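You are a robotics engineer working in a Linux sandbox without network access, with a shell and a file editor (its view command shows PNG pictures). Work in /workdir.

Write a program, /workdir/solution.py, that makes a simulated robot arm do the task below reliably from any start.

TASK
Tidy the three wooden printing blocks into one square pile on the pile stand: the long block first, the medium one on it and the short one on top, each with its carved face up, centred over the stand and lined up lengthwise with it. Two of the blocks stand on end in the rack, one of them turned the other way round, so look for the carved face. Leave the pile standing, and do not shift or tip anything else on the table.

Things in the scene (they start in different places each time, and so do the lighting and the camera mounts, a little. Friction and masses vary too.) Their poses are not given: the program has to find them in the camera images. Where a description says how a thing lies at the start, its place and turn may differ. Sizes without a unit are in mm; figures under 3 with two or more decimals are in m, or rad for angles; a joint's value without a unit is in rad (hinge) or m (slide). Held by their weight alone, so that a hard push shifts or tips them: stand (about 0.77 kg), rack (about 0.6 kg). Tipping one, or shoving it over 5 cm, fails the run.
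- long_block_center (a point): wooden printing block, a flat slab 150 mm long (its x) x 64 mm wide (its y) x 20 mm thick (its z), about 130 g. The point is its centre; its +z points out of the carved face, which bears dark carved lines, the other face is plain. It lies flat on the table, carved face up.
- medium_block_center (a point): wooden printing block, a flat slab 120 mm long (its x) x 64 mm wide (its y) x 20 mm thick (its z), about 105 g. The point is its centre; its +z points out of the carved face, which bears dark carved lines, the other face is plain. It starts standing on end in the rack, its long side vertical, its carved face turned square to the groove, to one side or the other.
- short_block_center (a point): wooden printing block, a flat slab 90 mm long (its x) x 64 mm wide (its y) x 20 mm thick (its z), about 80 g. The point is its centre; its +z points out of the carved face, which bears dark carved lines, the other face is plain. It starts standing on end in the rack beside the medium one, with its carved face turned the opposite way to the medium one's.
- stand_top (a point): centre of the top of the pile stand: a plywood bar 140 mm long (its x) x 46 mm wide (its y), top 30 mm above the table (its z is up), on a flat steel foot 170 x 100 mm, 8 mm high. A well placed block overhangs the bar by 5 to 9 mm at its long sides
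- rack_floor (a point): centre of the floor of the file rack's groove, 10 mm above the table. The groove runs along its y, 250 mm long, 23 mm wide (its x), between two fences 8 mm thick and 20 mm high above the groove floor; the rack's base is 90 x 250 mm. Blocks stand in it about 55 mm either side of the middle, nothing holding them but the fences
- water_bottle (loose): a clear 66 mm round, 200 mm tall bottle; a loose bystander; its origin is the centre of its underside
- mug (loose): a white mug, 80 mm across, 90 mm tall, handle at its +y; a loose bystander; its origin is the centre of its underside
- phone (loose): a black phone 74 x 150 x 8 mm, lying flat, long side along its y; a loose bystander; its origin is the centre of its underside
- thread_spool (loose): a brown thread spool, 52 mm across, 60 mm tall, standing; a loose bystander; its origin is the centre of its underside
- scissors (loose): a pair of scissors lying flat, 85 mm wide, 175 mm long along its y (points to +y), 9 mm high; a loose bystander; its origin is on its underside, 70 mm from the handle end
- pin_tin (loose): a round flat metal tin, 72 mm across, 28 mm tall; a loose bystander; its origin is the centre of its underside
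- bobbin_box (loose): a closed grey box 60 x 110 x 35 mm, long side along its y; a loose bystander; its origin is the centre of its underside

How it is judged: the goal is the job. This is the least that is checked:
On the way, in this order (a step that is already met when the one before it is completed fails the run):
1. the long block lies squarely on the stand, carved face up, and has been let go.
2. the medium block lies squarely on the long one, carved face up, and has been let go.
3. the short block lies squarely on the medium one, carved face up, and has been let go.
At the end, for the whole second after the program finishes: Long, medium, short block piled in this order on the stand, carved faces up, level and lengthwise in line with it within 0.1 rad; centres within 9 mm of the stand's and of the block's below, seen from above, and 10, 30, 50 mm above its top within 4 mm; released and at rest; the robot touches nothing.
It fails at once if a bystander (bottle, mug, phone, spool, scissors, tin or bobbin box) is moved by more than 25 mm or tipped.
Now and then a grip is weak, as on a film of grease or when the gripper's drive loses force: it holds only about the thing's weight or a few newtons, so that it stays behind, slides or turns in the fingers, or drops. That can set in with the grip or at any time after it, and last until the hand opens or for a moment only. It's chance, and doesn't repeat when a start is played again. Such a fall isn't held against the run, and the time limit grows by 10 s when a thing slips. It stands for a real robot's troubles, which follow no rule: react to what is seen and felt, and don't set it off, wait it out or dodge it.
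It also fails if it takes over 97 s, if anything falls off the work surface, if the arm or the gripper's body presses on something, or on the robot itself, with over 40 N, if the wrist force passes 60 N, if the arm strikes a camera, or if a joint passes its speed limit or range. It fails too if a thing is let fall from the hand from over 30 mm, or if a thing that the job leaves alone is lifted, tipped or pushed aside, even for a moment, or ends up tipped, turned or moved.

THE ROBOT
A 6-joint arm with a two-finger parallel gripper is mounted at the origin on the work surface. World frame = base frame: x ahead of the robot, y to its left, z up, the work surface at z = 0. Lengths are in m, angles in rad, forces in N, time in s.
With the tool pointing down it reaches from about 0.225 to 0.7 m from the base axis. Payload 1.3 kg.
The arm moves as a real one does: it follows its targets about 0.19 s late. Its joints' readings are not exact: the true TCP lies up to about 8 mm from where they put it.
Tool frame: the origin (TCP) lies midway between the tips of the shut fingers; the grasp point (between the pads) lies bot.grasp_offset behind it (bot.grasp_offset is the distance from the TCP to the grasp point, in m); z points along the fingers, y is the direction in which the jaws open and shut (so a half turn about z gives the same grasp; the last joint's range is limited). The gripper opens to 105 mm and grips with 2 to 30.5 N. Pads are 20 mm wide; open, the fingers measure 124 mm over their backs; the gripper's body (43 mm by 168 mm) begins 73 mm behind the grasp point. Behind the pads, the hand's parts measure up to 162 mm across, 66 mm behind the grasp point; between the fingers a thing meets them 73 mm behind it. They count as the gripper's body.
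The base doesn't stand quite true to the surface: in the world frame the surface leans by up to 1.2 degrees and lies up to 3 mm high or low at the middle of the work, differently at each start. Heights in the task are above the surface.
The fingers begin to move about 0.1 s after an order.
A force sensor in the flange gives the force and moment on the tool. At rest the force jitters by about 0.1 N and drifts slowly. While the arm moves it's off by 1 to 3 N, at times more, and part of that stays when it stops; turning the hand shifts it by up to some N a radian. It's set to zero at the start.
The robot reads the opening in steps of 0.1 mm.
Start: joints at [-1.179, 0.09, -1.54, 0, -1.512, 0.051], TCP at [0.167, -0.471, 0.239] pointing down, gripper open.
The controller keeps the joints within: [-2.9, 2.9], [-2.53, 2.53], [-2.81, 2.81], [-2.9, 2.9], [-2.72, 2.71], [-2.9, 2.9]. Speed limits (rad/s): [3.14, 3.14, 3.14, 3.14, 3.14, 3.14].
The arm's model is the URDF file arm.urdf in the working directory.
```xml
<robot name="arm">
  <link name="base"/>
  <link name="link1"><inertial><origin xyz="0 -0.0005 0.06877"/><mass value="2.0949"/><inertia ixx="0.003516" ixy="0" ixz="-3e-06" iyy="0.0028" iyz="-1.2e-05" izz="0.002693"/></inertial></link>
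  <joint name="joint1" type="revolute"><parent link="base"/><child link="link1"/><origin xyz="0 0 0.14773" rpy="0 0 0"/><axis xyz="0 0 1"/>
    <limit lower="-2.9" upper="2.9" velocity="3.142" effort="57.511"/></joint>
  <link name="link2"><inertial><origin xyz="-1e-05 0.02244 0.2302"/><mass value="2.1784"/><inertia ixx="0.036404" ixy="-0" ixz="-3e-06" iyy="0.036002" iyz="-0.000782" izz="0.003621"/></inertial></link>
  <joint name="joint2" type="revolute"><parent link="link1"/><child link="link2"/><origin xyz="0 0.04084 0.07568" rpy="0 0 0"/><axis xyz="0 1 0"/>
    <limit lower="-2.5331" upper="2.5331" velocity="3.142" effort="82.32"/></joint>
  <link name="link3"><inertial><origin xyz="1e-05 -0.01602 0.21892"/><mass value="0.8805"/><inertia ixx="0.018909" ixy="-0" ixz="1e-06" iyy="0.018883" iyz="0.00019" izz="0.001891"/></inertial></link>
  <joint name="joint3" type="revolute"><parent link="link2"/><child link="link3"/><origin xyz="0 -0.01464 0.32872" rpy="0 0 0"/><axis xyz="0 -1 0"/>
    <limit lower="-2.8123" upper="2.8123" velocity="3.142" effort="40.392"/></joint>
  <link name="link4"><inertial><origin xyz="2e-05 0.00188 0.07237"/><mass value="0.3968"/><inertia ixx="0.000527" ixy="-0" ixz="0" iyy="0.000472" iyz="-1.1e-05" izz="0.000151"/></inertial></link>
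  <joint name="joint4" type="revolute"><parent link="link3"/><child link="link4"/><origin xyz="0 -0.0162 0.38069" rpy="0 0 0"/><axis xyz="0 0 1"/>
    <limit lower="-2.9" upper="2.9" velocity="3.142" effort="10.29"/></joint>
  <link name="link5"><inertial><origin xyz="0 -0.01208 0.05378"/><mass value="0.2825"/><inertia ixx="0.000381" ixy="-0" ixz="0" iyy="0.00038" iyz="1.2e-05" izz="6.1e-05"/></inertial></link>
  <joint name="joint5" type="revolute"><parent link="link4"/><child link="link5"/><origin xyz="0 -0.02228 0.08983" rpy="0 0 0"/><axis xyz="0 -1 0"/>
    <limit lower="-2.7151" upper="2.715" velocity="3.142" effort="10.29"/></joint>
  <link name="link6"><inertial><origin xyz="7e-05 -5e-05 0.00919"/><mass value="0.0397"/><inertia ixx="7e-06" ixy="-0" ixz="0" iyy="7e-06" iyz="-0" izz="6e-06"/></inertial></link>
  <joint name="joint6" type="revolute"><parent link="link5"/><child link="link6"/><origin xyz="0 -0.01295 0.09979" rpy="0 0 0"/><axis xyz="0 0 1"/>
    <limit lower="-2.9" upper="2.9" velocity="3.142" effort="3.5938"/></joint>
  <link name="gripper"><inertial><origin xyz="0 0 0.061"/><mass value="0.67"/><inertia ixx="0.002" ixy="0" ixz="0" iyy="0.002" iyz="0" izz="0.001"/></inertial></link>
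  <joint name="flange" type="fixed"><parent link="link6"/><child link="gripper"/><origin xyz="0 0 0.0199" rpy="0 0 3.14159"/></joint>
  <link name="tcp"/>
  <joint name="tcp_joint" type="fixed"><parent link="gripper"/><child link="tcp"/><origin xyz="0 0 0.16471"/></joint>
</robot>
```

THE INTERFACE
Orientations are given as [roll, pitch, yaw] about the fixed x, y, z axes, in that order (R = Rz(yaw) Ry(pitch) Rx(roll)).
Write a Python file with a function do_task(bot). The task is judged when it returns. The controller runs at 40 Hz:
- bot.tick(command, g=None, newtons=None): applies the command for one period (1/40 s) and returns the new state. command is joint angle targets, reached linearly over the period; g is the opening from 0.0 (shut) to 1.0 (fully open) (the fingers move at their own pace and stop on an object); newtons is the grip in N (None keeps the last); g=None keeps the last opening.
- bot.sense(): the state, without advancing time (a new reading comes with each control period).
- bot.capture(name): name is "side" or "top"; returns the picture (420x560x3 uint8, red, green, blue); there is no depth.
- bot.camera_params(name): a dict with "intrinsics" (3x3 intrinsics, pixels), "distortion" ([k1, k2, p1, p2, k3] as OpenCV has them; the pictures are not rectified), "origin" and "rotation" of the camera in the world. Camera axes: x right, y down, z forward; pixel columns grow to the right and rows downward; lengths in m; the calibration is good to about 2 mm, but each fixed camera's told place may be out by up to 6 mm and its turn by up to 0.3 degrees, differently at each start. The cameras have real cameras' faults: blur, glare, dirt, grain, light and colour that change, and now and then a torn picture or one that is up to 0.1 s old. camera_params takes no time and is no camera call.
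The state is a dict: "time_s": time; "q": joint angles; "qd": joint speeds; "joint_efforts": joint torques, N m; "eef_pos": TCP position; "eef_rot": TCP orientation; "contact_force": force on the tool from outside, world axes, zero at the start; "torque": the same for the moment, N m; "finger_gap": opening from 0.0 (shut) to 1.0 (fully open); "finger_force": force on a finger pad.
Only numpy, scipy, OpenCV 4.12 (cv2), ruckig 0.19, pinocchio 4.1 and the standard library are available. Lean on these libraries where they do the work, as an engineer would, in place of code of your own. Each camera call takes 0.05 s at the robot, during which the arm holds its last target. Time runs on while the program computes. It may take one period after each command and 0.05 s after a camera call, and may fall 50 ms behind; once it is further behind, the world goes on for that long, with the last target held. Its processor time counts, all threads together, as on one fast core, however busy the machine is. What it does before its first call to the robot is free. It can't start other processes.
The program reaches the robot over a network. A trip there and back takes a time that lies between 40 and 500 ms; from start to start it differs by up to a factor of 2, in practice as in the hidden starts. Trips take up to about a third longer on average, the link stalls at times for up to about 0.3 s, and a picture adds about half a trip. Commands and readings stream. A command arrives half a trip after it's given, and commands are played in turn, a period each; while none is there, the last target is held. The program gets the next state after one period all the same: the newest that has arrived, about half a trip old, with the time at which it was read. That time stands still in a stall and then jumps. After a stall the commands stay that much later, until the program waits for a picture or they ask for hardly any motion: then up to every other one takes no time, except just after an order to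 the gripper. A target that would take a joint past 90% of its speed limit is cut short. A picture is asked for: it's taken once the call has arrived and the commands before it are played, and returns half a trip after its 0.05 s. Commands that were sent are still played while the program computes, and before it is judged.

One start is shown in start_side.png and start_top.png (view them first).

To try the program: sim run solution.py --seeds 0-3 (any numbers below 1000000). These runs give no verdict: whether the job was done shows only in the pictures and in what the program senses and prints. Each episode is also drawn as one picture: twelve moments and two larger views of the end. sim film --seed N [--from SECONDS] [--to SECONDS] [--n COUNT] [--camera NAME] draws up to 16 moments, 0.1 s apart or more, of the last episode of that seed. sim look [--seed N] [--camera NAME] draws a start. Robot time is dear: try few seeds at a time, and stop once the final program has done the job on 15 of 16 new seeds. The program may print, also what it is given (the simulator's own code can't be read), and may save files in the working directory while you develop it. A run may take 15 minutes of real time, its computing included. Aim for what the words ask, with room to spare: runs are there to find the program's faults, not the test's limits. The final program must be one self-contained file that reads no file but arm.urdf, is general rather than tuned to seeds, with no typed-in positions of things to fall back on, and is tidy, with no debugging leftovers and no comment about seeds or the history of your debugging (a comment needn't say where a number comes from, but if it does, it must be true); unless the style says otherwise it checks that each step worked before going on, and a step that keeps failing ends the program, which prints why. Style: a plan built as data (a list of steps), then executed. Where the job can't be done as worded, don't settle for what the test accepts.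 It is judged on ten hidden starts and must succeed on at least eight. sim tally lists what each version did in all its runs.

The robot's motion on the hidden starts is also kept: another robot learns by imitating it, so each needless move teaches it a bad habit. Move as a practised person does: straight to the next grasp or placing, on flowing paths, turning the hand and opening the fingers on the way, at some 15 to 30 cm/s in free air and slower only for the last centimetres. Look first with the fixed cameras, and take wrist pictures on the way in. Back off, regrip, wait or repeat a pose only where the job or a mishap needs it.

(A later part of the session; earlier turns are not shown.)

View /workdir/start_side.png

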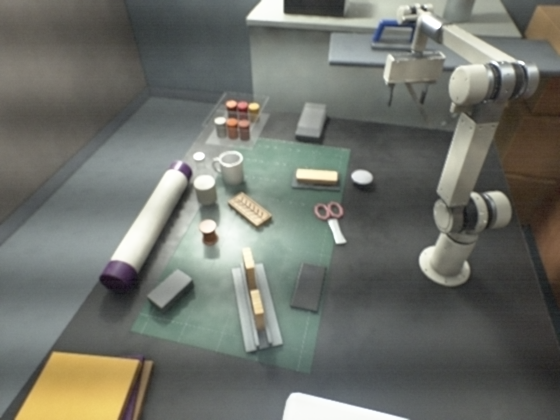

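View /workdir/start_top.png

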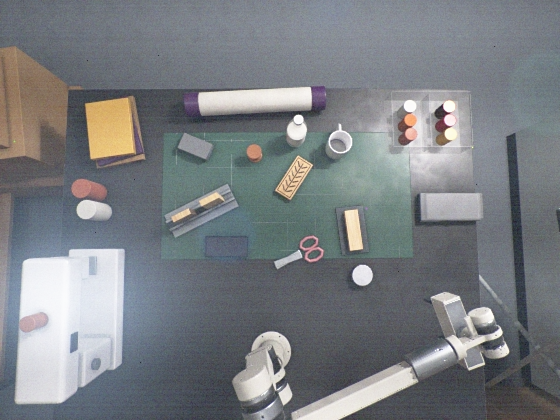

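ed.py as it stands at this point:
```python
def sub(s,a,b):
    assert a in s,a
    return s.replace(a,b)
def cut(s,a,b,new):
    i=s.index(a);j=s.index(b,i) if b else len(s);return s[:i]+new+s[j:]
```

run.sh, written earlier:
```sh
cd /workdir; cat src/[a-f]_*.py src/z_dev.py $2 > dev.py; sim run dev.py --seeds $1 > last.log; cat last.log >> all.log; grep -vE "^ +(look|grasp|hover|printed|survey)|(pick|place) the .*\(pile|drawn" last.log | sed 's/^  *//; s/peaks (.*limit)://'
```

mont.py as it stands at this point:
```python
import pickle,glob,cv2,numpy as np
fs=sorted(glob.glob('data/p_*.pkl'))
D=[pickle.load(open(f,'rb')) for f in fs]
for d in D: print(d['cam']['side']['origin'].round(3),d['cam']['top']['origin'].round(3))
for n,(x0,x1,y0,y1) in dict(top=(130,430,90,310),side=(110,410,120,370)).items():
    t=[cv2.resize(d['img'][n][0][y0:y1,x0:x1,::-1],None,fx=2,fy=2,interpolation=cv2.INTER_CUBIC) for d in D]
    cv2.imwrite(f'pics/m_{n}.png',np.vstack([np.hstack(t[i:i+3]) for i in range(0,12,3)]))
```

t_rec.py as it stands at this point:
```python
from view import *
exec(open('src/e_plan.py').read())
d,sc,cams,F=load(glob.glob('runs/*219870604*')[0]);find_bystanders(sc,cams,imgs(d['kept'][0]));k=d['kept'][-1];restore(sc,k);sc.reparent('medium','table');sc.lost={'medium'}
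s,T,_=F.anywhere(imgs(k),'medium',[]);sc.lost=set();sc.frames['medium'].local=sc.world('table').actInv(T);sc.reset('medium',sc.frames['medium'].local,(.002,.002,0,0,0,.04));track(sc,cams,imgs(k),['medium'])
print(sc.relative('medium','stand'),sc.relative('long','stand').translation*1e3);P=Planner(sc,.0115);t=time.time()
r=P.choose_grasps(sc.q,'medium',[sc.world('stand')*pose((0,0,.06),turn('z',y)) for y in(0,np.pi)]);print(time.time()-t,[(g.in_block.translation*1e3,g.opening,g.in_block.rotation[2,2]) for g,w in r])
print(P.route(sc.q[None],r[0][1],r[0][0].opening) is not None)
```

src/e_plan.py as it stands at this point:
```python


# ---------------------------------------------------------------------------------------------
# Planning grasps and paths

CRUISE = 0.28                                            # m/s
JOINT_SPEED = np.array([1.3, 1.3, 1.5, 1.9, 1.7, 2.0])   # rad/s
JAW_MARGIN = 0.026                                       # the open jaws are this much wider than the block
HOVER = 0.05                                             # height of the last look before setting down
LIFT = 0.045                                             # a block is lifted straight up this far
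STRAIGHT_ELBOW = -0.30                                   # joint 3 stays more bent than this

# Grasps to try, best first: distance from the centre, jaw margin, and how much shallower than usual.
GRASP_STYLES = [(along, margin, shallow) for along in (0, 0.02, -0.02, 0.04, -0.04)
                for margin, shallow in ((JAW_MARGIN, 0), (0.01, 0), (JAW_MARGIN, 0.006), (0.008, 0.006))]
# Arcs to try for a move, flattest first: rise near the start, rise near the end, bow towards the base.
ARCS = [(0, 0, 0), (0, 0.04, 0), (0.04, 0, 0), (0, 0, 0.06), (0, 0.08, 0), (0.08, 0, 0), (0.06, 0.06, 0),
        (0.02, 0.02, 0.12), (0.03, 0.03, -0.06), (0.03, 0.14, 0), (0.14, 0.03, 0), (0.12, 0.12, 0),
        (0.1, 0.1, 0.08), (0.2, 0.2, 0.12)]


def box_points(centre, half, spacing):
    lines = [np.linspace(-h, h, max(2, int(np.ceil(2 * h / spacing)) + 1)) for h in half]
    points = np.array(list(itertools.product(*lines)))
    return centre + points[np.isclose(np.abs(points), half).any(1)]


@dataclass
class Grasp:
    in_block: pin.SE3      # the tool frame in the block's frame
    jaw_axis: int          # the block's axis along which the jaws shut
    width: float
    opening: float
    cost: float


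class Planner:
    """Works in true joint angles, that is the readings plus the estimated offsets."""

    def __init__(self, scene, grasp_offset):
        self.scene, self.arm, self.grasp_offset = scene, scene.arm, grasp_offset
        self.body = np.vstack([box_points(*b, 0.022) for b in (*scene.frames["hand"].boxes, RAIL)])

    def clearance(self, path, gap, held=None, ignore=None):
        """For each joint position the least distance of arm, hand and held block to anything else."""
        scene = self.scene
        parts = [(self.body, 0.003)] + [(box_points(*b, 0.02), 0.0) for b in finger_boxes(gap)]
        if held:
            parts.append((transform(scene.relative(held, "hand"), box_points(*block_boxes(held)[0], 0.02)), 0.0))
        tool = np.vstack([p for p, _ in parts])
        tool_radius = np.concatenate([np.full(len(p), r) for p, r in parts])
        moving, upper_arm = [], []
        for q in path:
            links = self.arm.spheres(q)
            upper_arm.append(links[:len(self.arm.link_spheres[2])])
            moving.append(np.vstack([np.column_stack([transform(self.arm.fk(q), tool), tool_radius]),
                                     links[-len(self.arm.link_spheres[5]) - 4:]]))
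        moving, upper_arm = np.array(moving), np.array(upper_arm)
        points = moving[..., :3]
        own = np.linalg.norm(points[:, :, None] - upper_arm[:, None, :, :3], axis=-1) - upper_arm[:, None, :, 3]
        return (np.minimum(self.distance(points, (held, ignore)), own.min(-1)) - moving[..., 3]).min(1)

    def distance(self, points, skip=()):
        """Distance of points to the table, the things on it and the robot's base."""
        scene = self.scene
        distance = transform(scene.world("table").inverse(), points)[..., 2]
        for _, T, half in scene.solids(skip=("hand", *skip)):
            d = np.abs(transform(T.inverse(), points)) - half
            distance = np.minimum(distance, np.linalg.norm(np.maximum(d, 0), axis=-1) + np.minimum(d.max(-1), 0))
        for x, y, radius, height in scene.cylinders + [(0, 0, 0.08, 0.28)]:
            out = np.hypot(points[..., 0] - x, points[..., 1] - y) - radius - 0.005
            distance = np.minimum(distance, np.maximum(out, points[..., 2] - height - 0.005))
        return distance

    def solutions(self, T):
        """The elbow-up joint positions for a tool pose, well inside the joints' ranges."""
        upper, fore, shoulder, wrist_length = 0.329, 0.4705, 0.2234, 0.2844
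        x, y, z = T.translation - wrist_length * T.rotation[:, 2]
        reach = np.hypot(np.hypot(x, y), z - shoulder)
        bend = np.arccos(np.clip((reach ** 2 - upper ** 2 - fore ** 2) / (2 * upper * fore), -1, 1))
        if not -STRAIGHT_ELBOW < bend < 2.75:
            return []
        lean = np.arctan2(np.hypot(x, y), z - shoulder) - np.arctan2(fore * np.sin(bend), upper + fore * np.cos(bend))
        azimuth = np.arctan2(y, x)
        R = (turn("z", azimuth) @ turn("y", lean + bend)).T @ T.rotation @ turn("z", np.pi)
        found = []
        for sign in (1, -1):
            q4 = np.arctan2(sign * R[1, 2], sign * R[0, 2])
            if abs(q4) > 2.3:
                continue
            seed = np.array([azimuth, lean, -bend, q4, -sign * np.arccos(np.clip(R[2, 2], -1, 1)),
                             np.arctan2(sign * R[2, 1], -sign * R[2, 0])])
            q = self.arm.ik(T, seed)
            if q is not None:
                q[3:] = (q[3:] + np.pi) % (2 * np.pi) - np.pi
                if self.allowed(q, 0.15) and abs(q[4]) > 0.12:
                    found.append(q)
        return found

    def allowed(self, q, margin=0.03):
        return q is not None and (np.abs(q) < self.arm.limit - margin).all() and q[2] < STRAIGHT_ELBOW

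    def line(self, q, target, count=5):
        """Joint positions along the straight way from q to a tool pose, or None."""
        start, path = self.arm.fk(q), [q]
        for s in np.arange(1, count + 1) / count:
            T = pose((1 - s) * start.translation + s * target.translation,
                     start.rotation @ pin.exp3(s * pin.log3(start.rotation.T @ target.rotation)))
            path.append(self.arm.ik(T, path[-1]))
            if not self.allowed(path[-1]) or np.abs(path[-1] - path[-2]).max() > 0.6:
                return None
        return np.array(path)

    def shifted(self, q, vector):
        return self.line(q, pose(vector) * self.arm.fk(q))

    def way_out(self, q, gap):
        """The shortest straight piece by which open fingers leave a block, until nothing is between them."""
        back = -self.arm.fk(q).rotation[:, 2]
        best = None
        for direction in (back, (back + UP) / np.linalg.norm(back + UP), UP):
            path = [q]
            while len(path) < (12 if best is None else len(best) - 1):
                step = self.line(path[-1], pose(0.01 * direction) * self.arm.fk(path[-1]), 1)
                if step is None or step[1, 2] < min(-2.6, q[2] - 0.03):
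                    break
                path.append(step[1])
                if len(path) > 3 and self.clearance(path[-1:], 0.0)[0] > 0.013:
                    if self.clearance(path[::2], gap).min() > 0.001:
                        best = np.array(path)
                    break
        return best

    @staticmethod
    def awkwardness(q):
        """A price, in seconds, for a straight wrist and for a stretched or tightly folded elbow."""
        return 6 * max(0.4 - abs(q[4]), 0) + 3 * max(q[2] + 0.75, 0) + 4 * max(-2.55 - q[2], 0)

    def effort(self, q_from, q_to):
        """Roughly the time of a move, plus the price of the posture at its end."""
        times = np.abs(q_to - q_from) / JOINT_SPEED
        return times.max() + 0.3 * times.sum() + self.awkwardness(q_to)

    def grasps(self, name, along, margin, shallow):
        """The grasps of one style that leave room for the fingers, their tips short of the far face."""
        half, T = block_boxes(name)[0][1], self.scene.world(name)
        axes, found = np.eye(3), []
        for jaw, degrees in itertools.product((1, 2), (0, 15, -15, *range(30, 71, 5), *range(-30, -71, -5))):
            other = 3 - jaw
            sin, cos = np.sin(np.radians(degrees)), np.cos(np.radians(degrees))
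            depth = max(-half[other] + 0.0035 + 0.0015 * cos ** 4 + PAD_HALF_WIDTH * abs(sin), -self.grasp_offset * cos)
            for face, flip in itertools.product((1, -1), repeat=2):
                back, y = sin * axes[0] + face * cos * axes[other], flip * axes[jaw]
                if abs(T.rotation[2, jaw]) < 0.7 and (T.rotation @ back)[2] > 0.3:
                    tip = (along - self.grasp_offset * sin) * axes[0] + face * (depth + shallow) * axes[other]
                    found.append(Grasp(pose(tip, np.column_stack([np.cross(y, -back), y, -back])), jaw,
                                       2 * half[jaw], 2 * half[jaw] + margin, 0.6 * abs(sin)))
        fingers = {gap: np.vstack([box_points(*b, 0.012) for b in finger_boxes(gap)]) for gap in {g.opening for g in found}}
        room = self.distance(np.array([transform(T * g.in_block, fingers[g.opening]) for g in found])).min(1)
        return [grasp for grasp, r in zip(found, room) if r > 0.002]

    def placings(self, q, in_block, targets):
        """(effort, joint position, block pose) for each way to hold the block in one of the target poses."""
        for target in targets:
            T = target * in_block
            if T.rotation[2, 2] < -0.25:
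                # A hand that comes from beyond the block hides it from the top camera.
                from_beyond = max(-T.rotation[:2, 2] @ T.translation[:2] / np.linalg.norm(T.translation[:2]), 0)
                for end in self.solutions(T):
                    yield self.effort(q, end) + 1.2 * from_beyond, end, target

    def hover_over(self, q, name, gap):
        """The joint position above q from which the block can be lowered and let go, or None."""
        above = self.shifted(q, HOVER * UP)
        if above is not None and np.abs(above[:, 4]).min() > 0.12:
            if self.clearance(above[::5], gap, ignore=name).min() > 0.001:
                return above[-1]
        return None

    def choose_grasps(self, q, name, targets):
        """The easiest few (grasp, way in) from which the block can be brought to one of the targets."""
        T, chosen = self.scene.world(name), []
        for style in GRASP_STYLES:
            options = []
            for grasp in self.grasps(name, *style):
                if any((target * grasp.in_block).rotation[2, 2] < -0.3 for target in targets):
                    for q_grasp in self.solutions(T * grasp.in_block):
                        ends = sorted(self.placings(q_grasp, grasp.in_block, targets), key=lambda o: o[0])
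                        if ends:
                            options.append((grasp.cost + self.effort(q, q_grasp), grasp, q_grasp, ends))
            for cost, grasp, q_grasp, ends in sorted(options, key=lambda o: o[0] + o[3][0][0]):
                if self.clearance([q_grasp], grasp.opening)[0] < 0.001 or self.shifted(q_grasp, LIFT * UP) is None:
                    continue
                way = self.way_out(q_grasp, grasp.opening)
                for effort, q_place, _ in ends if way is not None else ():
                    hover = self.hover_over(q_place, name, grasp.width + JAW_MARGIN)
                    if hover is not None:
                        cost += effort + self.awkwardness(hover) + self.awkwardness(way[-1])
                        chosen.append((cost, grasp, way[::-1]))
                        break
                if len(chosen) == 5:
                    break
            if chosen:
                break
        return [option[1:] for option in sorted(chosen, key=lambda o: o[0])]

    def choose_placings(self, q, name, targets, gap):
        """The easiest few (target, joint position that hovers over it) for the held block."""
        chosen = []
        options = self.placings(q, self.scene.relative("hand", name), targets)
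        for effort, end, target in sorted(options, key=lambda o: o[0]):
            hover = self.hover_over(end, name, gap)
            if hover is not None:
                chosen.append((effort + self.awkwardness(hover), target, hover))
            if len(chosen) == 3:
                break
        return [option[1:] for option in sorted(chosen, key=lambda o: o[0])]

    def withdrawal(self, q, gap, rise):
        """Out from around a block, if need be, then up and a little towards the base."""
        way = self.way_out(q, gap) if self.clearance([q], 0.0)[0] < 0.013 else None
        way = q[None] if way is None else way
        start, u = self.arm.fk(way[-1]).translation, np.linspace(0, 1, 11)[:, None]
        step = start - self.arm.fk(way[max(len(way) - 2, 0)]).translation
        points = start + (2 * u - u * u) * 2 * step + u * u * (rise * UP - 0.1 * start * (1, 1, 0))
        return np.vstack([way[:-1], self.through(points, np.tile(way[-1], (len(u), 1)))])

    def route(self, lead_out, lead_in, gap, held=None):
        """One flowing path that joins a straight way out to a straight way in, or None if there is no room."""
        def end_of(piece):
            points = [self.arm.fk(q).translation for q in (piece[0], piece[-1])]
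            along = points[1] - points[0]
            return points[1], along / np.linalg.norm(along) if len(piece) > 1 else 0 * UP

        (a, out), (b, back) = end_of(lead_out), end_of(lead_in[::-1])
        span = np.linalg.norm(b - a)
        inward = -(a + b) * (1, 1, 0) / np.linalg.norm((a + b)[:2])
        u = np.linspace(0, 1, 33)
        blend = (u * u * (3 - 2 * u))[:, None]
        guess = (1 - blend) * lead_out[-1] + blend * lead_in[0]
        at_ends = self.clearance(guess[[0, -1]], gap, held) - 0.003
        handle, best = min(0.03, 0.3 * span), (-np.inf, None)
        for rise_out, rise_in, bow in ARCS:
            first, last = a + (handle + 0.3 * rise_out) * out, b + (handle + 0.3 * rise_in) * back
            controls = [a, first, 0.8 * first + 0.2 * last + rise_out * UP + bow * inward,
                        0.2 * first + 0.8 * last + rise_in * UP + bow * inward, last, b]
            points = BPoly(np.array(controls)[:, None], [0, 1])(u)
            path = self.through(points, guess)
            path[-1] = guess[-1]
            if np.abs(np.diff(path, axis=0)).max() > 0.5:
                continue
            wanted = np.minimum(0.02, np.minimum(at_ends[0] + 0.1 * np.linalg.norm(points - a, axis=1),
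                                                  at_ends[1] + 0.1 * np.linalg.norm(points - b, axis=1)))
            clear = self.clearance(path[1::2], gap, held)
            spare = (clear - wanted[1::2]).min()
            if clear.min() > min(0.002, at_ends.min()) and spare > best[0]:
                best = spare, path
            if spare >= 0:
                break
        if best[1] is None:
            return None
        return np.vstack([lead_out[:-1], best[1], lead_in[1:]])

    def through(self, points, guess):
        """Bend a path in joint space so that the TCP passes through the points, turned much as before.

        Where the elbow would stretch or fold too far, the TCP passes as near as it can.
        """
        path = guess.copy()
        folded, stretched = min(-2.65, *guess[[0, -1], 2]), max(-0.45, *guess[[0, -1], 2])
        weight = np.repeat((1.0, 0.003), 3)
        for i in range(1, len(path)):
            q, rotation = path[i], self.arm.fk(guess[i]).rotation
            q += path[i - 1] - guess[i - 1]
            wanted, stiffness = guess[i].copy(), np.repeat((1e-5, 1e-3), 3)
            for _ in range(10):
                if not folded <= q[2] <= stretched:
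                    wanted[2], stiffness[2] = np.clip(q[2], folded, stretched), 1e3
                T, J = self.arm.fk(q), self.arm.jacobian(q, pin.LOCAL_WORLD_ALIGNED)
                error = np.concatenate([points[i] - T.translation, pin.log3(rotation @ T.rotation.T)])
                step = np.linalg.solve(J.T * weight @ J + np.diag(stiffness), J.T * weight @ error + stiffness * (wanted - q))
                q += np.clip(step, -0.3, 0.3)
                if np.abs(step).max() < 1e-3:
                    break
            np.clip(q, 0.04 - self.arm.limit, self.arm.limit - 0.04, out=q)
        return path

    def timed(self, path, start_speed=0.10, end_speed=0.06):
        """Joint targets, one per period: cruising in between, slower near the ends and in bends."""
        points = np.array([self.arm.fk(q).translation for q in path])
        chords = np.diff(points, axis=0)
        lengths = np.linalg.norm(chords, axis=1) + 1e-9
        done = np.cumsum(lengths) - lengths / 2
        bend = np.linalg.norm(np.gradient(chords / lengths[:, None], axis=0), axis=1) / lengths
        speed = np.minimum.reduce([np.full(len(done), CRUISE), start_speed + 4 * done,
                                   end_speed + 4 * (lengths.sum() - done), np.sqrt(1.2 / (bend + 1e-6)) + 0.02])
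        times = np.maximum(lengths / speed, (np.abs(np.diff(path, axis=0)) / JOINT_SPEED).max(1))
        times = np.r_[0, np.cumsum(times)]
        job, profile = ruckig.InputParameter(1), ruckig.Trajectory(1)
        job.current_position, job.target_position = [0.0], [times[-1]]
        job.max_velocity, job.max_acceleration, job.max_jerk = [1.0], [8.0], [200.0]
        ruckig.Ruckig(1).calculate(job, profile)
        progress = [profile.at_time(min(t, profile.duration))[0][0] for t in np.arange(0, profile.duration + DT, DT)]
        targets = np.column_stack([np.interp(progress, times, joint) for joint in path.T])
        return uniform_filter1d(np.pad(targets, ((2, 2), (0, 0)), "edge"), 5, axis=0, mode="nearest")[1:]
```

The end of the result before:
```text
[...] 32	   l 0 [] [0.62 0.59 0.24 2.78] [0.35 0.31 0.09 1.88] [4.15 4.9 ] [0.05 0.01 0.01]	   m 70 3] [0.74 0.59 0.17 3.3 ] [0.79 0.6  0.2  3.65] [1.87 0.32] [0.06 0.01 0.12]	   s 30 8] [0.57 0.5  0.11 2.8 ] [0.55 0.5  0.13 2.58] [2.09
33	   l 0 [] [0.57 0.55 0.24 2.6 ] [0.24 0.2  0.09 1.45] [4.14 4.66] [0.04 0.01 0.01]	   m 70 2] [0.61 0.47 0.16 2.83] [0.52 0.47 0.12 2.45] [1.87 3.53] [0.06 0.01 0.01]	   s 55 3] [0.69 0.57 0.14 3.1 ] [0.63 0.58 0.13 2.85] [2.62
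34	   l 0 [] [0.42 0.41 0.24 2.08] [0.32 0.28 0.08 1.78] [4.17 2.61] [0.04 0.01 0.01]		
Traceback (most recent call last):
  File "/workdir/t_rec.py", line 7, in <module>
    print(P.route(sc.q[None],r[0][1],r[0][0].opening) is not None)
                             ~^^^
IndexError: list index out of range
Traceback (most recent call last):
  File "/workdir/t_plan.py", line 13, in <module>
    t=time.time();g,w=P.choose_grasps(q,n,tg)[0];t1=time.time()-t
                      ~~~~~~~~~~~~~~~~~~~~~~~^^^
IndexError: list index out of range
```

```bash
cd /workdir; export OMP_NUM_THREADS=1; cat > t_p2.py <<'E'
import pickle,glob,sys,time
exec(''.join(open(f).read() for f in sorted(glob.glob('src/*.py'))))
np.set_printoptions(precision=2,suppress=True,linewidth=190)
def who(P,q,gap,held):
    sc=P.scene;r={}
    base=P.clearance([q],gap,held)[0]
    for n in list(sc.frames):
        if n not in('hand',held) and P.clearance([q],gap,held,ignore=n)[0]>base+1e-5:return n
    c=sc.cylinders
    for i in range(4):
        sc.cylinders=c[:i]+c[i+1:];v=P.clearance([q],gap,held)[0];sc.cylinders=c
        if v>base+1e-5:return list(BYSTANDERS)[i]
    return 'self/table'
fs=sorted(glob.glob('data/p_*.pkl'))
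for k in eval(sys.argv[1]):
    d=pickle.load(open(fs[k],'rb'));sc=Scene(ARM);cams=[Camera(n,d['cam'][n],sc) for n in CAMERAS];sc.q=d['s']['q']
    ims={n:prepare(d['img'][n][:3]) for n in CAMERAS};survey(sc,cams,ims);find_bystanders(sc,cams,ims);P=Planner(sc,.0115);q=sc.q+sc.offset;sc.frames['hand'].local=pose();out=q[None]
    if len(sys.argv)>2: turn_over(sc,'medium');turn_over(sc,'short')
    o=''
    for i,n in enumerate(LENGTH):
        tg=[sc.world('stand')*pose((0,0,.04+.02*i),turn('z',y)) for y in(0,np.pi)]
        r=P.choose_grasps(q,n,tg)
        if not r:
            print(k,'NO',n,sc.world(n).translation,sc.world('stand').translation)
            for g in P.grasps(n,0,.026,0):
                for s in P.solutions(sc.world(n)*g.in_block):print(g.in_block.rotation[:,2],s,P.shifted(s,LIFT*UP) is not None,P.way_out(s,.09) is not None,[(e[1],P.hover_over(e[1],n,.09) is not None) for e in P.placings(s,g.in_block,tg)])
            break
        g,w=r[0];p1=P.route(out,w,.09);c=P.clearance(p1,.09);c[:len(out)]=c[-len(w):]=1
        if c.min()<.011:print(k,n,'to',c.min().round(3),c.argmin(),who(P,p1[c.argmin()],.09,None),p1[0],p1[c.argmin()],p1[-1])
        q=w[-1];sc.q=q-sc.offset;sc.reparent(n,'hand');T,h=P.choose_placings(q,n,tg,.09)[0]
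        p2=P.route(P.shifted(q,.045*UP),h[None],.064,n);c=P.clearance(p2,.064,n);c[:6]=1
        if c.min()<.011:print(k,n,'carry',c.min().round(3),c.argmin(),who(P,p2[c.argmin()],.064,n),p2[0],p2[c.argmin()],p2[-1])
        L=lambda p:np.array([ARM.fk(x).translation for x in p]);S=lambda p:np.linalg.norm(np.diff(L(p),axis=0),axis=1).sum()-np.linalg.norm(L(p)[0]-L(p)[-1])
        o+=' %s%d %.2f %.2f'%(n[0],round(np.degrees(np.arccos(-g.in_block.rotation[2,2]))),S(p1),S(p2))
        q=P.shifted(h,-HOVER*UP)[-1];sc.q=q-sc.offset;sc.reparent(n,'stand');out=P.way_out(q,.09)
        if out is None:print(k,n,'no way out');out=q[None]
    print(k,o)
E
python3 t_p2.py 8,16,17,19,32,34,35
```

```text
8 short to 0.008 24 short [ 0.   -0.04 -2.55  0.48  0.63 -0.3 ] [ 0.46 -0.5  -2.6   1.47  0.35 -1.3 ] [ 0.58 -0.17 -2.45  1.3   0.27 -1.1 ]
8  l0 0.02 0.04 m70 0.17 0.05 s35 0.11 0.04
16 short to 0.003 25 short [-0.28  0.06 -2.5  -0.1   0.64  0.07] [ 0.58 -0.49 -2.64  1.4   0.56  1.3 ] [ 0.66 -0.19 -2.46  1.54  0.45  1.96]
16  l0 0.02 0.04 m70 0.14 0.05 s35 0.11 0.07
17 medium carry 0.006 32 self/table [ 0.52  0.73 -1.13  0.09 -1.61  0.26] [-0.62 -0.49 -2.65 -0.62  0.19  0.5 ] [-0.79 -0.14 -2.58 -0.7   0.61  0.47]
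17 short to 0.01 17 self/table [-0.78  0.06 -2.54 -0.56  0.75  0.3 ] [-0.21 -0.52 -2.61 -0.43  0.01  0.38] [ 0.43  0.06 -2.11 -0.19 -0.45  0.31]
17  l0 0.02 0.04 m70 0.15 0.21 s60 0.11 0.05
19 long carry 0.009 9 mug [-0.22  0.54 -1.5  -0.01 -1.1   0.15] [-0.24  0.46 -1.47 -0.01 -1.2   0.13] [-0.66  0.47 -1.41 -0.01 -1.26 -0.43]
19  l0 0.02 0.04 m55 0.19 0.05 s65 0.11 0.05
32 medium carry 0.003 29 self/table [ 0.46  0.64 -1.26  0.02 -1.57  0.06] [-0.63 -0.52 -2.65 -0.84  0.16  0.6 ] [-0.99  0.03 -2.42 -1.03  0.76  0.63]
32  l0 0.02 0.05 m70 0.15 0.21 s30 0.08 0.05
34 NO medium [0.65 0.17 0.07] [ 0.57 -0.09 -0.  ]
[-0.5  -0.    0.87] [ 0.19  0.3  -2.1  -0.64  0.36  0.49] True True []
[-0.5  -0.    0.87] [ 0.19  0.3  -2.1  -0.64  0.36 -2.65] True True []
[-0.57 -0.    0.82] [ 0.13  0.28 -1.94  1.65 -0.25 -1.83] True True []
[-0.57 -0.    0.82] [ 0.18  0.29 -2.08 -0.92  0.26  0.75] True True []
[-0.57 -0.    0.82] [ 0.13  0.28 -1.94  1.65 -0.25  1.31] True True []
[-0.57 -0.    0.82] [ 0.18  0.29 -2.08 -0.92  0.26 -2.39] True True []
[-0.64 -0.    0.77] [ 0.18  0.28 -1.9   1.09 -0.22 -1.24] True True []
[-0.64 -0.    0.77] [ 0.15  0.28 -2.04 -1.42  0.22  1.24] True True []
[-0.64 -0.    0.77] [ 0.18  0.28 -1.9   1.09 -0.22  1.9 ] True True []
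[-0.64 -0.    0.77] [ 0.15  0.28 -2.04 -1.42  0.22 -1.9 ] True True []
[-0.71 -0.    0.71] [ 0.21  0.29 -1.87  0.64 -0.26 -0.78] True True []
[-0.71 -0.    0.71] [ 0.21  0.29 -1.87  0.64 -0.26  2.36] True True []
[-0.77 -0.    0.64] [ 0.23  0.3  -1.82  0.39 -0.35 -0.53] True True []
[-0.77 -0.    0.64] [ 0.23  0.3  -1.82  0.39 -0.35  2.62] True True []
[-0.82 -0.    0.57] [ 0.24  0.33 -1.77  0.25 -0.46 -0.39] True True []
[-0.87 -0.    0.5 ] [ 0.25  0.36 -1.7   0.17 -0.57 -0.31] True True []
[-0.91 -0.    0.42] [ 0.26  0.41 -1.62  0.12 -0.69 -0.25] True True []
[-0.94 -0.   -0.34] [ 0.31  1.15 -0.5  -0.04 -1.84 -0.13] True False [(array([-0.17,  0.17, -2.39, -0.2 ,  0.64,  0.12]), True)]
[-0.94 -0.    0.34] [ 0.26  0.45 -1.54  0.08 -0.81 -0.22] True True []
[-0.5  -0.87 -0.  ] [-0.05  1.17 -0.66  0.92 -1.84 -2.05] True True []
[-0.5  -0.87 -0.  ] [-0.11  1.17 -0.78 -2.27  1.8   0.96] True False []
[-0.5  -0.87 -0.  ] [-0.05  1.17 -0.66  0.92 -1.84  1.09] True True []
[-0.5  -0.87 -0.  ] [-0.11  1.17 -0.78 -2.27  1.8  -2.18] True False []
[-0.5   0.87 -0.  ] [ 0.62  0.89 -1.24 -1.03 -1.44 -1.  ] True False []
[-0.5   0.87 -0.  ] [ 0.56  0.89 -1.12  2.1   1.46  2.01] True False []
[-0.5   0.87 -0.  ] [ 0.62  0.89 -1.24 -1.03 -1.44  2.14] True False []
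[-0.5   0.87 -0.  ] [ 0.56  0.89 -1.12  2.1   1.46 -1.13] True False []
[-0.57 -0.82 -0.  ] [-0.03  1.12 -0.71  0.85 -1.79 -2.05] True True []
[-0.57 -0.82 -0.  ] [-0.03  1.12 -0.71  0.85 -1.79  1.09] True True []
[-0.57  0.82 -0.  ] [ 0.6   0.86 -1.25 -0.96 -1.4  -1.04] True False []
[-0.57  0.82 -0.  ] [ 0.54  0.85 -1.13  2.18  1.42  1.97] True False []
[-0.57  0.82 -0.  ] [ 0.6   0.86 -1.25 -0.96 -1.4   2.1 ] True False []
[-0.57  0.82 -0.  ] [ 0.54  0.85 -1.13  2.18  1.42 -1.17] True False []
[-0.64 -0.77 -0.  ] [-0.01  1.07 -0.75  0.78 -1.73 -2.05] True True []
[-0.64 -0.77 -0.  ] [-0.01  1.07 -0.75  0.78 -1.73  1.09] True True []
[-0.64  0.77 -0.  ] [ 0.58  0.82 -1.26 -0.88 -1.36 -1.09] True True []
[-0.64  0.77 -0.  ] [ 0.52  0.82 -1.14  2.25  1.38  1.92] True True []
[-0.64  0.77 -0.  ] [ 0.58  0.82 -1.26 -0.88 -1.36  2.05] True True []
[-0.64  0.77 -0.  ] [ 0.52  0.82 -1.14  2.25  1.38 -1.22] True True []
[-0.71 -0.71 -0.  ] [ 0.01  1.02 -0.8   0.71 -1.68 -2.04] True True []
[-0.71 -0.71 -0.  ] [ 0.01  1.02 -0.8   0.71 -1.68  1.1 ] True True []
[-0.71  0.71 -0.  ] [ 0.56  0.79 -1.26 -0.81 -1.32 -1.14] True True []
[-0.71  0.71 -0.  ] [ 0.56  0.79 -1.26 -0.81 -1.32  2.  ] True True []
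[-0.77 -0.64 -0.  ] [ 0.04  0.97 -0.84  0.64 -1.63 -2.03] True False []
[-0.77 -0.64 -0.  ] [ 0.04  0.97 -0.84  0.64 -1.63  1.11] True False []
[-0.77  0.64 -0.  ] [ 0.54  0.77 -1.25 -0.72 -1.3  -1.2 ] True False []
[-0.77  0.64 -0.  ] [ 0.54  0.77 -1.25 -0.72 -1.3   1.94] True False []
[-0.82 -0.57 -0.  ] [ 0.06  0.93 -0.88  0.56 -1.58 -2.01] True False []
[-0.82 -0.57 -0.  ] [ 0.06  0.93 -0.88  0.56 -1.58  1.13] True False []
[-0.82  0.57 -0.  ] [ 0.51  0.75 -1.25 -0.64 -1.27 -1.26] True False []
[-0.82  0.57 -0.  ] [ 0.51  0.75 -1.25 -0.64 -1.27  1.88] True False []
[-0.87 -0.5  -0.  ] [ 0.09  0.89 -0.92  0.49 -1.53 -1.98] True False []
[-0.87 -0.5  -0.  ] [ 0.09  0.89 -0.92  0.49 -1.53  1.16] True False []
[-0.87  0.5  -0.  ] [ 0.49  0.73 -1.24 -0.55 -1.26 -1.32] True False []
[-0.87  0.5  -0.  ] [ 0.49  0.73 -1.24 -0.55 -1.26  1.82] True False []
[-0.91 -0.42 -0.  ] [ 0.12  0.85 -0.96  0.42 -1.48 -1.95] True False []
[-0.91 -0.42 -0.  ] [ 0.12  0.85 -0.96  0.42 -1.48  1.19] True False []
[-0.91  0.42 -0.  ] [ 0.46  0.72 -1.23 -0.46 -1.25 -1.39] True False []
[-0.91  0.42 -0.  ] [ 0.46  0.72 -1.23 -0.46 -1.25  1.75] True False []
[-0.94 -0.34 -0.  ] [ 0.15  0.82 -1.    0.34 -1.44 -1.92] True False []
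[-0.94 -0.34 -0.  ] [ 0.15  0.82 -1.    0.34 -1.44  1.23] True False []
[-0.94  0.34 -0.  ] [ 0.43  0.71 -1.21 -0.37 -1.24 -1.46] True False []
[-0.94  0.34 -0.  ] [ 0.43  0.71 -1.21 -0.37 -1.24  1.69] True False []
34  l0 0.02 0.04
35  l0 0.02 0.05 m70 0.15 0.06 s65 0.09 0.05
```

```bash
cd /workdir; export OMP_NUM_THREADS=1; python3 - <<'E'
from ed import *
s=open('src/e_plan.py').read()
s=sub(s,"range(30, 71, 5), *range(-30, -71, -5)","range(30, 86, 5), *range(-30, -86, -5)")
s=sub(s,"0.6 * abs(sin)))","0.6 * abs(sin) + 0.05 * max(abs(degrees) - 70, 0)))")
s=s.replace("T.rotation[2, 2] < -0.25","T.rotation[2, 2] < -0.05").replace("rotation[2, 2] < -0.3 for","rotation[2, 2] < -0.05 for")
s=sub(s,"[(0, 0, 0.08, 0.28)]","[(0, 0, 0.06, 0.27)]")
s=sub(s,"(0.008, 0.006))","(0.008, 0.006), (0.005, 0.006))")
s=sub(s,"""            clear = self.clearance(path[1::2], gap, held)
            spare = (clear - wanted[1::2]).min()
            if clear.min() > min(0.002, at_ends.min()) and spare > best[0]:""","""            clear = self.clearance(path, gap, held)
            spare = (clear - wanted).min()
            if clear.min() > min(0.008, at_ends.min()) and spare > best[0]:""")
open('src/e_plan.py','w').write(s)
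s=open('t_p2.py').read()
s=sub(s,"g,w=r[0];p1=P.route(out,w,.09);","g,w,p1=next((g,w,p) for g,w in r if (p:=P.route(out,w,g.opening)) is not None);")
s=sub(s,"T,h=P.choose_placings(q,n,tg,.09)[0]\n        p2=P.route(P.shifted(q,.045*UP),h[None],.064,n);","h,p2=next((h,p) for _,h in P.choose_placings(q,n,tg,.09) if (p:=P.route(P.shifted(q,.045*UP),h[None],.064,n)) is not None);")
s=sub(s,"            for g in P.grasps","            break\n            for g in P.grasps")
s=sub(s,"    o=''","    if os.environ.get('DX'):sc.frames['rack'].local.translation[:2]+=eval(os.environ['DX'])\n    o=''")
open('t_p2.py','w').write(s)
E
python3 t_rec.py | tail -2; python3 t_p2.py "range(18)" >/tmp/a 2>&1 & python3 t_p2.py "range(18,36)" > /tmp/b 2>&1 & python3 t_p2.py "range(12,36)" f > /tmp/c 2>&1 & DX="(.04,.02)" python3 t_p2.py 4,12,21,29,34,35; wait; cat /tmp/a /tmp/b; echo; cat /tmp/c
```

```text
0.03629183769226074 [(array([2.98, 0.  , 3.39]), np.float64(0.069), np.float64(-0.9659258262890683))]
True
4  l0 0.02 0.25 m85 0.16 0.12 s65 0.11 0.06
12  l0 0.02 0.06 m85 0.15 0.06 s60 0.09 0.05
21  l0 0.02 0.05 m85 0.16 0.06 s30 0.07 0.05
29  l0 0.02 0.04 m80 0.15 0.05 s60 0.08 0.05
34  l0 0.02 0.04 m85 0.16 0.06 s30 0.07 0.05
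35  l0 0.02 0.05 m85 0.15 0.06 s55 0.08 0.05
0  l0 0.02 0.04 m70 0.17 0.05 s65 0.11 0.05
1  l0 0.02 0.04 m70 0.17 0.05 s65 0.10 0.04
2  l0 0.02 0.05 m70 0.15 0.12 s30 0.16 0.05
3  l0 0.02 0.04 m70 0.17 0.05 s60 0.10 0.04
4  l0 0.02 0.25 m80 0.16 0.12 s65 0.12 0.04
5  l0 0.02 0.05 m75 0.15 0.05 s60 0.09 0.05
6  l0 0.02 0.04 m75 0.15 0.05 s60 0.10 0.05
7  l0 0.02 0.04 m70 0.17 0.05 s55 0.09 0.04
8  l0 0.02 0.04 m70 0.20 0.05 s35 0.10 0.04
9  l0 0.02 0.04 m50 0.11 0.10 s65 0.11 0.05
10  l0 0.02 0.04 m70 0.13 0.10 s70 0.11 0.05
11  l0 0.02 0.04 m70 0.16 0.10 s30 0.07 0.04
12  l0 0.02 0.06 m80 0.15 0.06 s60 0.09 0.05
13  l0 0.02 0.04 m75 0.17 0.10 s60 0.10 0.04
14  l0 0.02 0.04 m70 0.17 0.05 s30 0.07 0.05
15  l0 0.02 0.06 m70 0.16 0.05 s60 0.09 0.05
16  l0 0.02 0.04 m70 0.14 0.05 s35 0.11 0.05
17  l0 0.02 0.04 m70 0.15 0.21 s60 0.11 0.05
18  l0 0.02 0.06 m70 0.15 0.08 s35 0.08 0.05
19 long carry 0.009 9 mug [-0.22  0.54 -1.5  -0.01 -1.1   0.15] [-0.24  0.46 -1.47 -0.01 -1.2   0.13] [-0.66  0.47 -1.41 -0.01 -1.26 -0.43]
19  l0 0.02 0.04 m55 0.19 0.05 s65 0.11 0.05
20  l0 0.02 0.04 m70 0.15 0.08 s60 0.09 0.05
21  l0 0.02 0.05 m80 0.18 0.05 s30 0.08 0.04
22  l0 0.02 0.04 m60 0.14 0.05 s55 0.10 0.05
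23  l0 0.02 0.06 m80 0.18 0.05 s30 0.08 0.04
24  l0 0.02 0.06 m70 0.16 0.06 s60 0.09 0.05
25  l0 0.02 0.04 m70 0.16 0.26 s30 0.08 0.04
26  l0 0.02 0.04 m70 0.16 0.05 s30 0.10 0.05
27  l0 0.02 0.04 m70 0.16 0.05 s60 0.11 0.05
28  l0 0.02 0.04 m70 0.20 0.05 s60 0.10 0.04
29  l0 0.02 0.04 m70 0.16 0.05 s60 0.09 0.05
30  l0 0.02 0.04 m70 0.16 0.11 s30 0.11 0.04
31  l0 0.02 0.04 m75 0.15 0.19 s60 0.09 0.05
32  l0 0.02 0.05 m70 0.15 0.18 s30 0.08 0.05
33  l0 0.02 0.04 m70 0.15 0.05 s55 0.10 0.05
34  l0 0.02 0.04 m85 0.16 0.05 s30 0.07 0.05
35  l0 0.02 0.05 m80 0.15 0.05 s65 0.09 0.05

12  l0 0.02 0.06 m55 0.09 0.05 s75 0.12 0.05
13  l0 0.02 0.04 m60 0.10 0.10 s70 0.13 0.04
14  l0 0.02 0.04 m30 0.07 0.05 s75 0.13 0.05
15  l0 0.02 0.06 m65 0.10 0.05 s70 0.12 0.05
16  l0 0.02 0.04 m45 0.19 0.05 s35 0.10 0.05
17  l0 0.02 0.04 m60 0.09 0.08 s65 0.13 0.07
18  l0 0.02 0.06 m55 0.09 0.10 s70 0.13 0.05
19 long carry 0.009 9 mug [-0.22  0.54 -1.5  -0.01 -1.1   0.15] [-0.24  0.46 -1.47 -0.01 -1.2   0.13] [-0.66  0.47 -1.41 -0.01 -1.26 -0.43]
19  l0 0.02 0.04 m65 0.11 0.05 s60 0.11 0.05
20  l0 0.02 0.04 m70 0.12 0.08 s70 0.13 0.05
21  l0 0.02 0.05 m30 0.07 0.05 s75 0.13 0.04
22  l0 0.02 0.04 m70 0.12 0.05 s65 0.12 0.05
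23  l0 0.02 0.06 m35 0.09 0.05 s75 0.13 0.04
24  l0 0.02 0.06 m60 0.09 0.05 s70 0.13 0.05
25  l0 0.02 0.04 m55 0.10 0.10 s70 0.13 0.04
26  l0 0.02 0.04 m55 0.11 0.05 s70 0.12 0.04
27  l0 0.02 0.04 m60 0.09 0.05 s70 0.13 0.05
28  l0 0.02 0.04 m65 0.12 0.05 s70 0.14 0.04
29  l0 0.02 0.04 m60 0.09 0.05 s70 0.13 0.05
30  l0 0.02 0.04 m50 0.08 0.06 s70 0.14 0.04
31  l0 0.02 0.04 m70 0.12 0.06 s70 0.13 0.05
32  l0 0.02 0.05 m60 0.09 0.06 s60 0.12 0.05
33  l0 0.02 0.04 m60 0.10 0.05 s70 0.12 0.05
34  l0 0.02 0.04 m30 0.06 0.05 s80 0.13 0.04
35  l0 0.02 0.05 m55 0.08 0.05 s75 0.12 0.05
```

```bash
cd /workdir; export OMP_NUM_THREADS=1; python3 - <<'E'
from ed import *
s=open('src/e_plan.py').read()
s=sub(s,"np.minimum(0.02, np.minimum(at_ends","np.minimum(0.017, np.minimum(at_ends")
s=sub(s,"""            if clear.min() > min(0.008, at_ends.min()) and spare > best[0]:
                best = spare, path
""","""            worth = min(spare, 0) - 0.04 * (rise_out + rise_in + abs(bow))
            if clear.min() > min(0.008, at_ends.min()) and worth > best[0]:
                best = worth, path
""")
s=sub(s,"            if spare >= 0:\n                break","            if spare > -0.002 and best[1] is not None:\n                break")
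open('src/e_plan.py','w').write(s)
E
python3 t_p2.py 2,4,8,11,16,17,19,25,31,32; sed -i 's/(look|grip|moved|landed|put|grasp/(look|grip|moved|put|displaced|there|face|grasp/' run.sh; sh run.sh 16,17,32-35
```

```text
2  l0 0.02 0.05 m70 0.14 0.12 s30 0.12 0.04
4  l0 0.02 0.10 m80 0.15 0.09 s65 0.12 0.04
8  l0 0.02 0.04 m70 0.17 0.05 s35 0.09 0.04
11  l0 0.02 0.04 m70 0.16 0.10 s30 0.07 0.04
16  l0 0.02 0.04 m70 0.14 0.05 s35 0.11 0.05
17  l0 0.02 0.04 m70 0.14 0.09 s60 0.09 0.05
19 long carry 0.009 9 mug [-0.22  0.54 -1.5  -0.01 -1.1   0.15] [-0.24  0.46 -1.47 -0.01 -1.2   0.13] [-0.66  0.47 -1.41 -0.01 -1.26 -0.43]
19  l0 0.02 0.04 m55 0.13 0.05 s65 0.11 0.05
25  l0 0.02 0.04 m70 0.16 0.26 s30 0.08 0.04
31  l0 0.02 0.04 m75 0.15 0.08 s60 0.09 0.05
32  l0 0.02 0.05 m70 0.15 0.14 s30 0.08 0.05
seed 16: ran (31.46 s, 1.48 s of it while the program computed)
 {'wrist_N': 7.0, 'joint_speed': 0.35}
landed True 2.2 [-0.0007  0.0004  0.0022  0.001   0.0019  0.    ]
landed True 1.8 [-0.0003  0.      0.0018  0.0005  0.0022  0.0001]
landed True 2.5 [-0.001   0.0009  0.0025  0.0025  0.004   0.    ]
[ 28.2 s] finish
final long [-0.001   0.0034  0.0401] 0.003
final medium [-0.0024  0.0039  0.06  ] -0.003
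final short [-0.0037  0.0037  0.0801] 0.001
[ 29.9 s] the pile is complete
/workdir/runs/r_220192883.pkl
seed 17: ran (27.52 s, 1.93 s of it while the program computed)
 {'wrist_N': 5.76, 'joint_speed': 0.58}
landed True 1.7 [-0.001  -0.0006  0.0017  0.0002  0.0026  0.0012]
landed True -1.7 [-0.0009  0.0001 -0.0017 -0.0001  0.0029  0.0001]
landed True -0.2 [-0.0013  0.0002 -0.0002  0.0002  0.0039 -0.0003]
[ 24.5 s] finish
final long [-0.0011 -0.0019  0.04  ] -0.003
final medium [-0.0009 -0.0009  0.0601] 0.009
final short [-0.0029 -0.0003  0.08  ] -0.002
[ 25.9 s] the pile is complete
/workdir/runs/r_220188013.pkl
seed 32: ran (32.11 s, 1.78 s of it while the program computed)
 {'wrist_N': 5.11, 'joint_speed': 0.53}
landed True 1.2 [-0.0008  0.0003  0.0012  0.0009  0.0023  0.0002]
landed True -1.0 [-0.0012  0.0006 -0.001   0.0008  0.0046  0.0002]
landed True -0.9 [-0.0009  0.0004 -0.0009  0.0009  0.0027 -0.0004]
[ 29.0 s] finish
final long [-0.0014  0.0019  0.0401] -0.007
final medium [-0.0029  0.0031  0.0601] -0.012
final short [-0.0024  0.0027  0.08  ] -0.0
[ 30.6 s] the pile is complete
/workdir/runs/r_220188585.pkl
seed 33: ran (31.71 s, 1.81 s of it while the program computed)
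 {'wrist_N': 7.35, 'joint_speed': 0.52}
landed True 0.9 [-0.0009  0.0003  0.0009  0.0007  0.0027 -0.    ]
landed True 0.2 [-0.0015  0.0005  0.0002  0.0017  0.0052  0.0006]
landed True 1.2 [-0.0013  0.0008  0.0012  0.002   0.004  -0.0004]
[ 28.5 s] finish
final long [-0.0008  0.001   0.0401] -0.01
final medium [-0.0013  0.0016  0.0601] 0.002
final short [-0.0012  0.0027  0.08  ] 0.0
[ 30.1 s] the pile is complete
/workdir/runs/r_220188132.pkl
seed 34: ran (27.92 s, 1.66 s of it while the program computed)
 {'wrist_N': 7.08, 'joint_speed': 0.55}
landed True 1.2 [-0.0009  0.0001  0.0012  0.0003  0.0027 -0.0002]
landed True 2.3 [-0.0012  0.0005  0.0023  0.001   0.0058 -0.0005]
landed True 2.2 [ 0.0005 -0.0001  0.0022 -0.0004 -0.0019  0.0002]
[ 24.8 s] finish
final long [-0.0014  0.0007  0.0401] 0.001
final medium [-0.0021  0.0018  0.0601] -0.0
final short [-0.002   0.0013  0.08  ] -0.001
[ 26.4 s] the pile is complete
/workdir/runs/r_220226178.pkl
seed 35: ran (32.13 s, 1.66 s of it while the program computed)
 {'wrist_N': 4.2, 'joint_speed': 0.35}
landed True -1.5 [-0.0005  0.0005 -0.0015  0.0015  0.0015  0.0002]
landed True -0.6 [-0.0004  0.0007 -0.0006  0.0013  0.0032  0.0002]
landed True 0.5 [-0.0004  0.0005  0.0005  0.0009  0.0017 -0.0003]
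[ 29.1 s] finish
final long [0.0007 0.0008 0.0399] -0.01
final medium [ 0.0011 -0.0003  0.06  ] 0.0
final short [ 0.0004 -0.0014  0.08  ] 0.002
[ 30.6 s] the pile is complete
/workdir/runs/r_220231016.pkl
6 run
```

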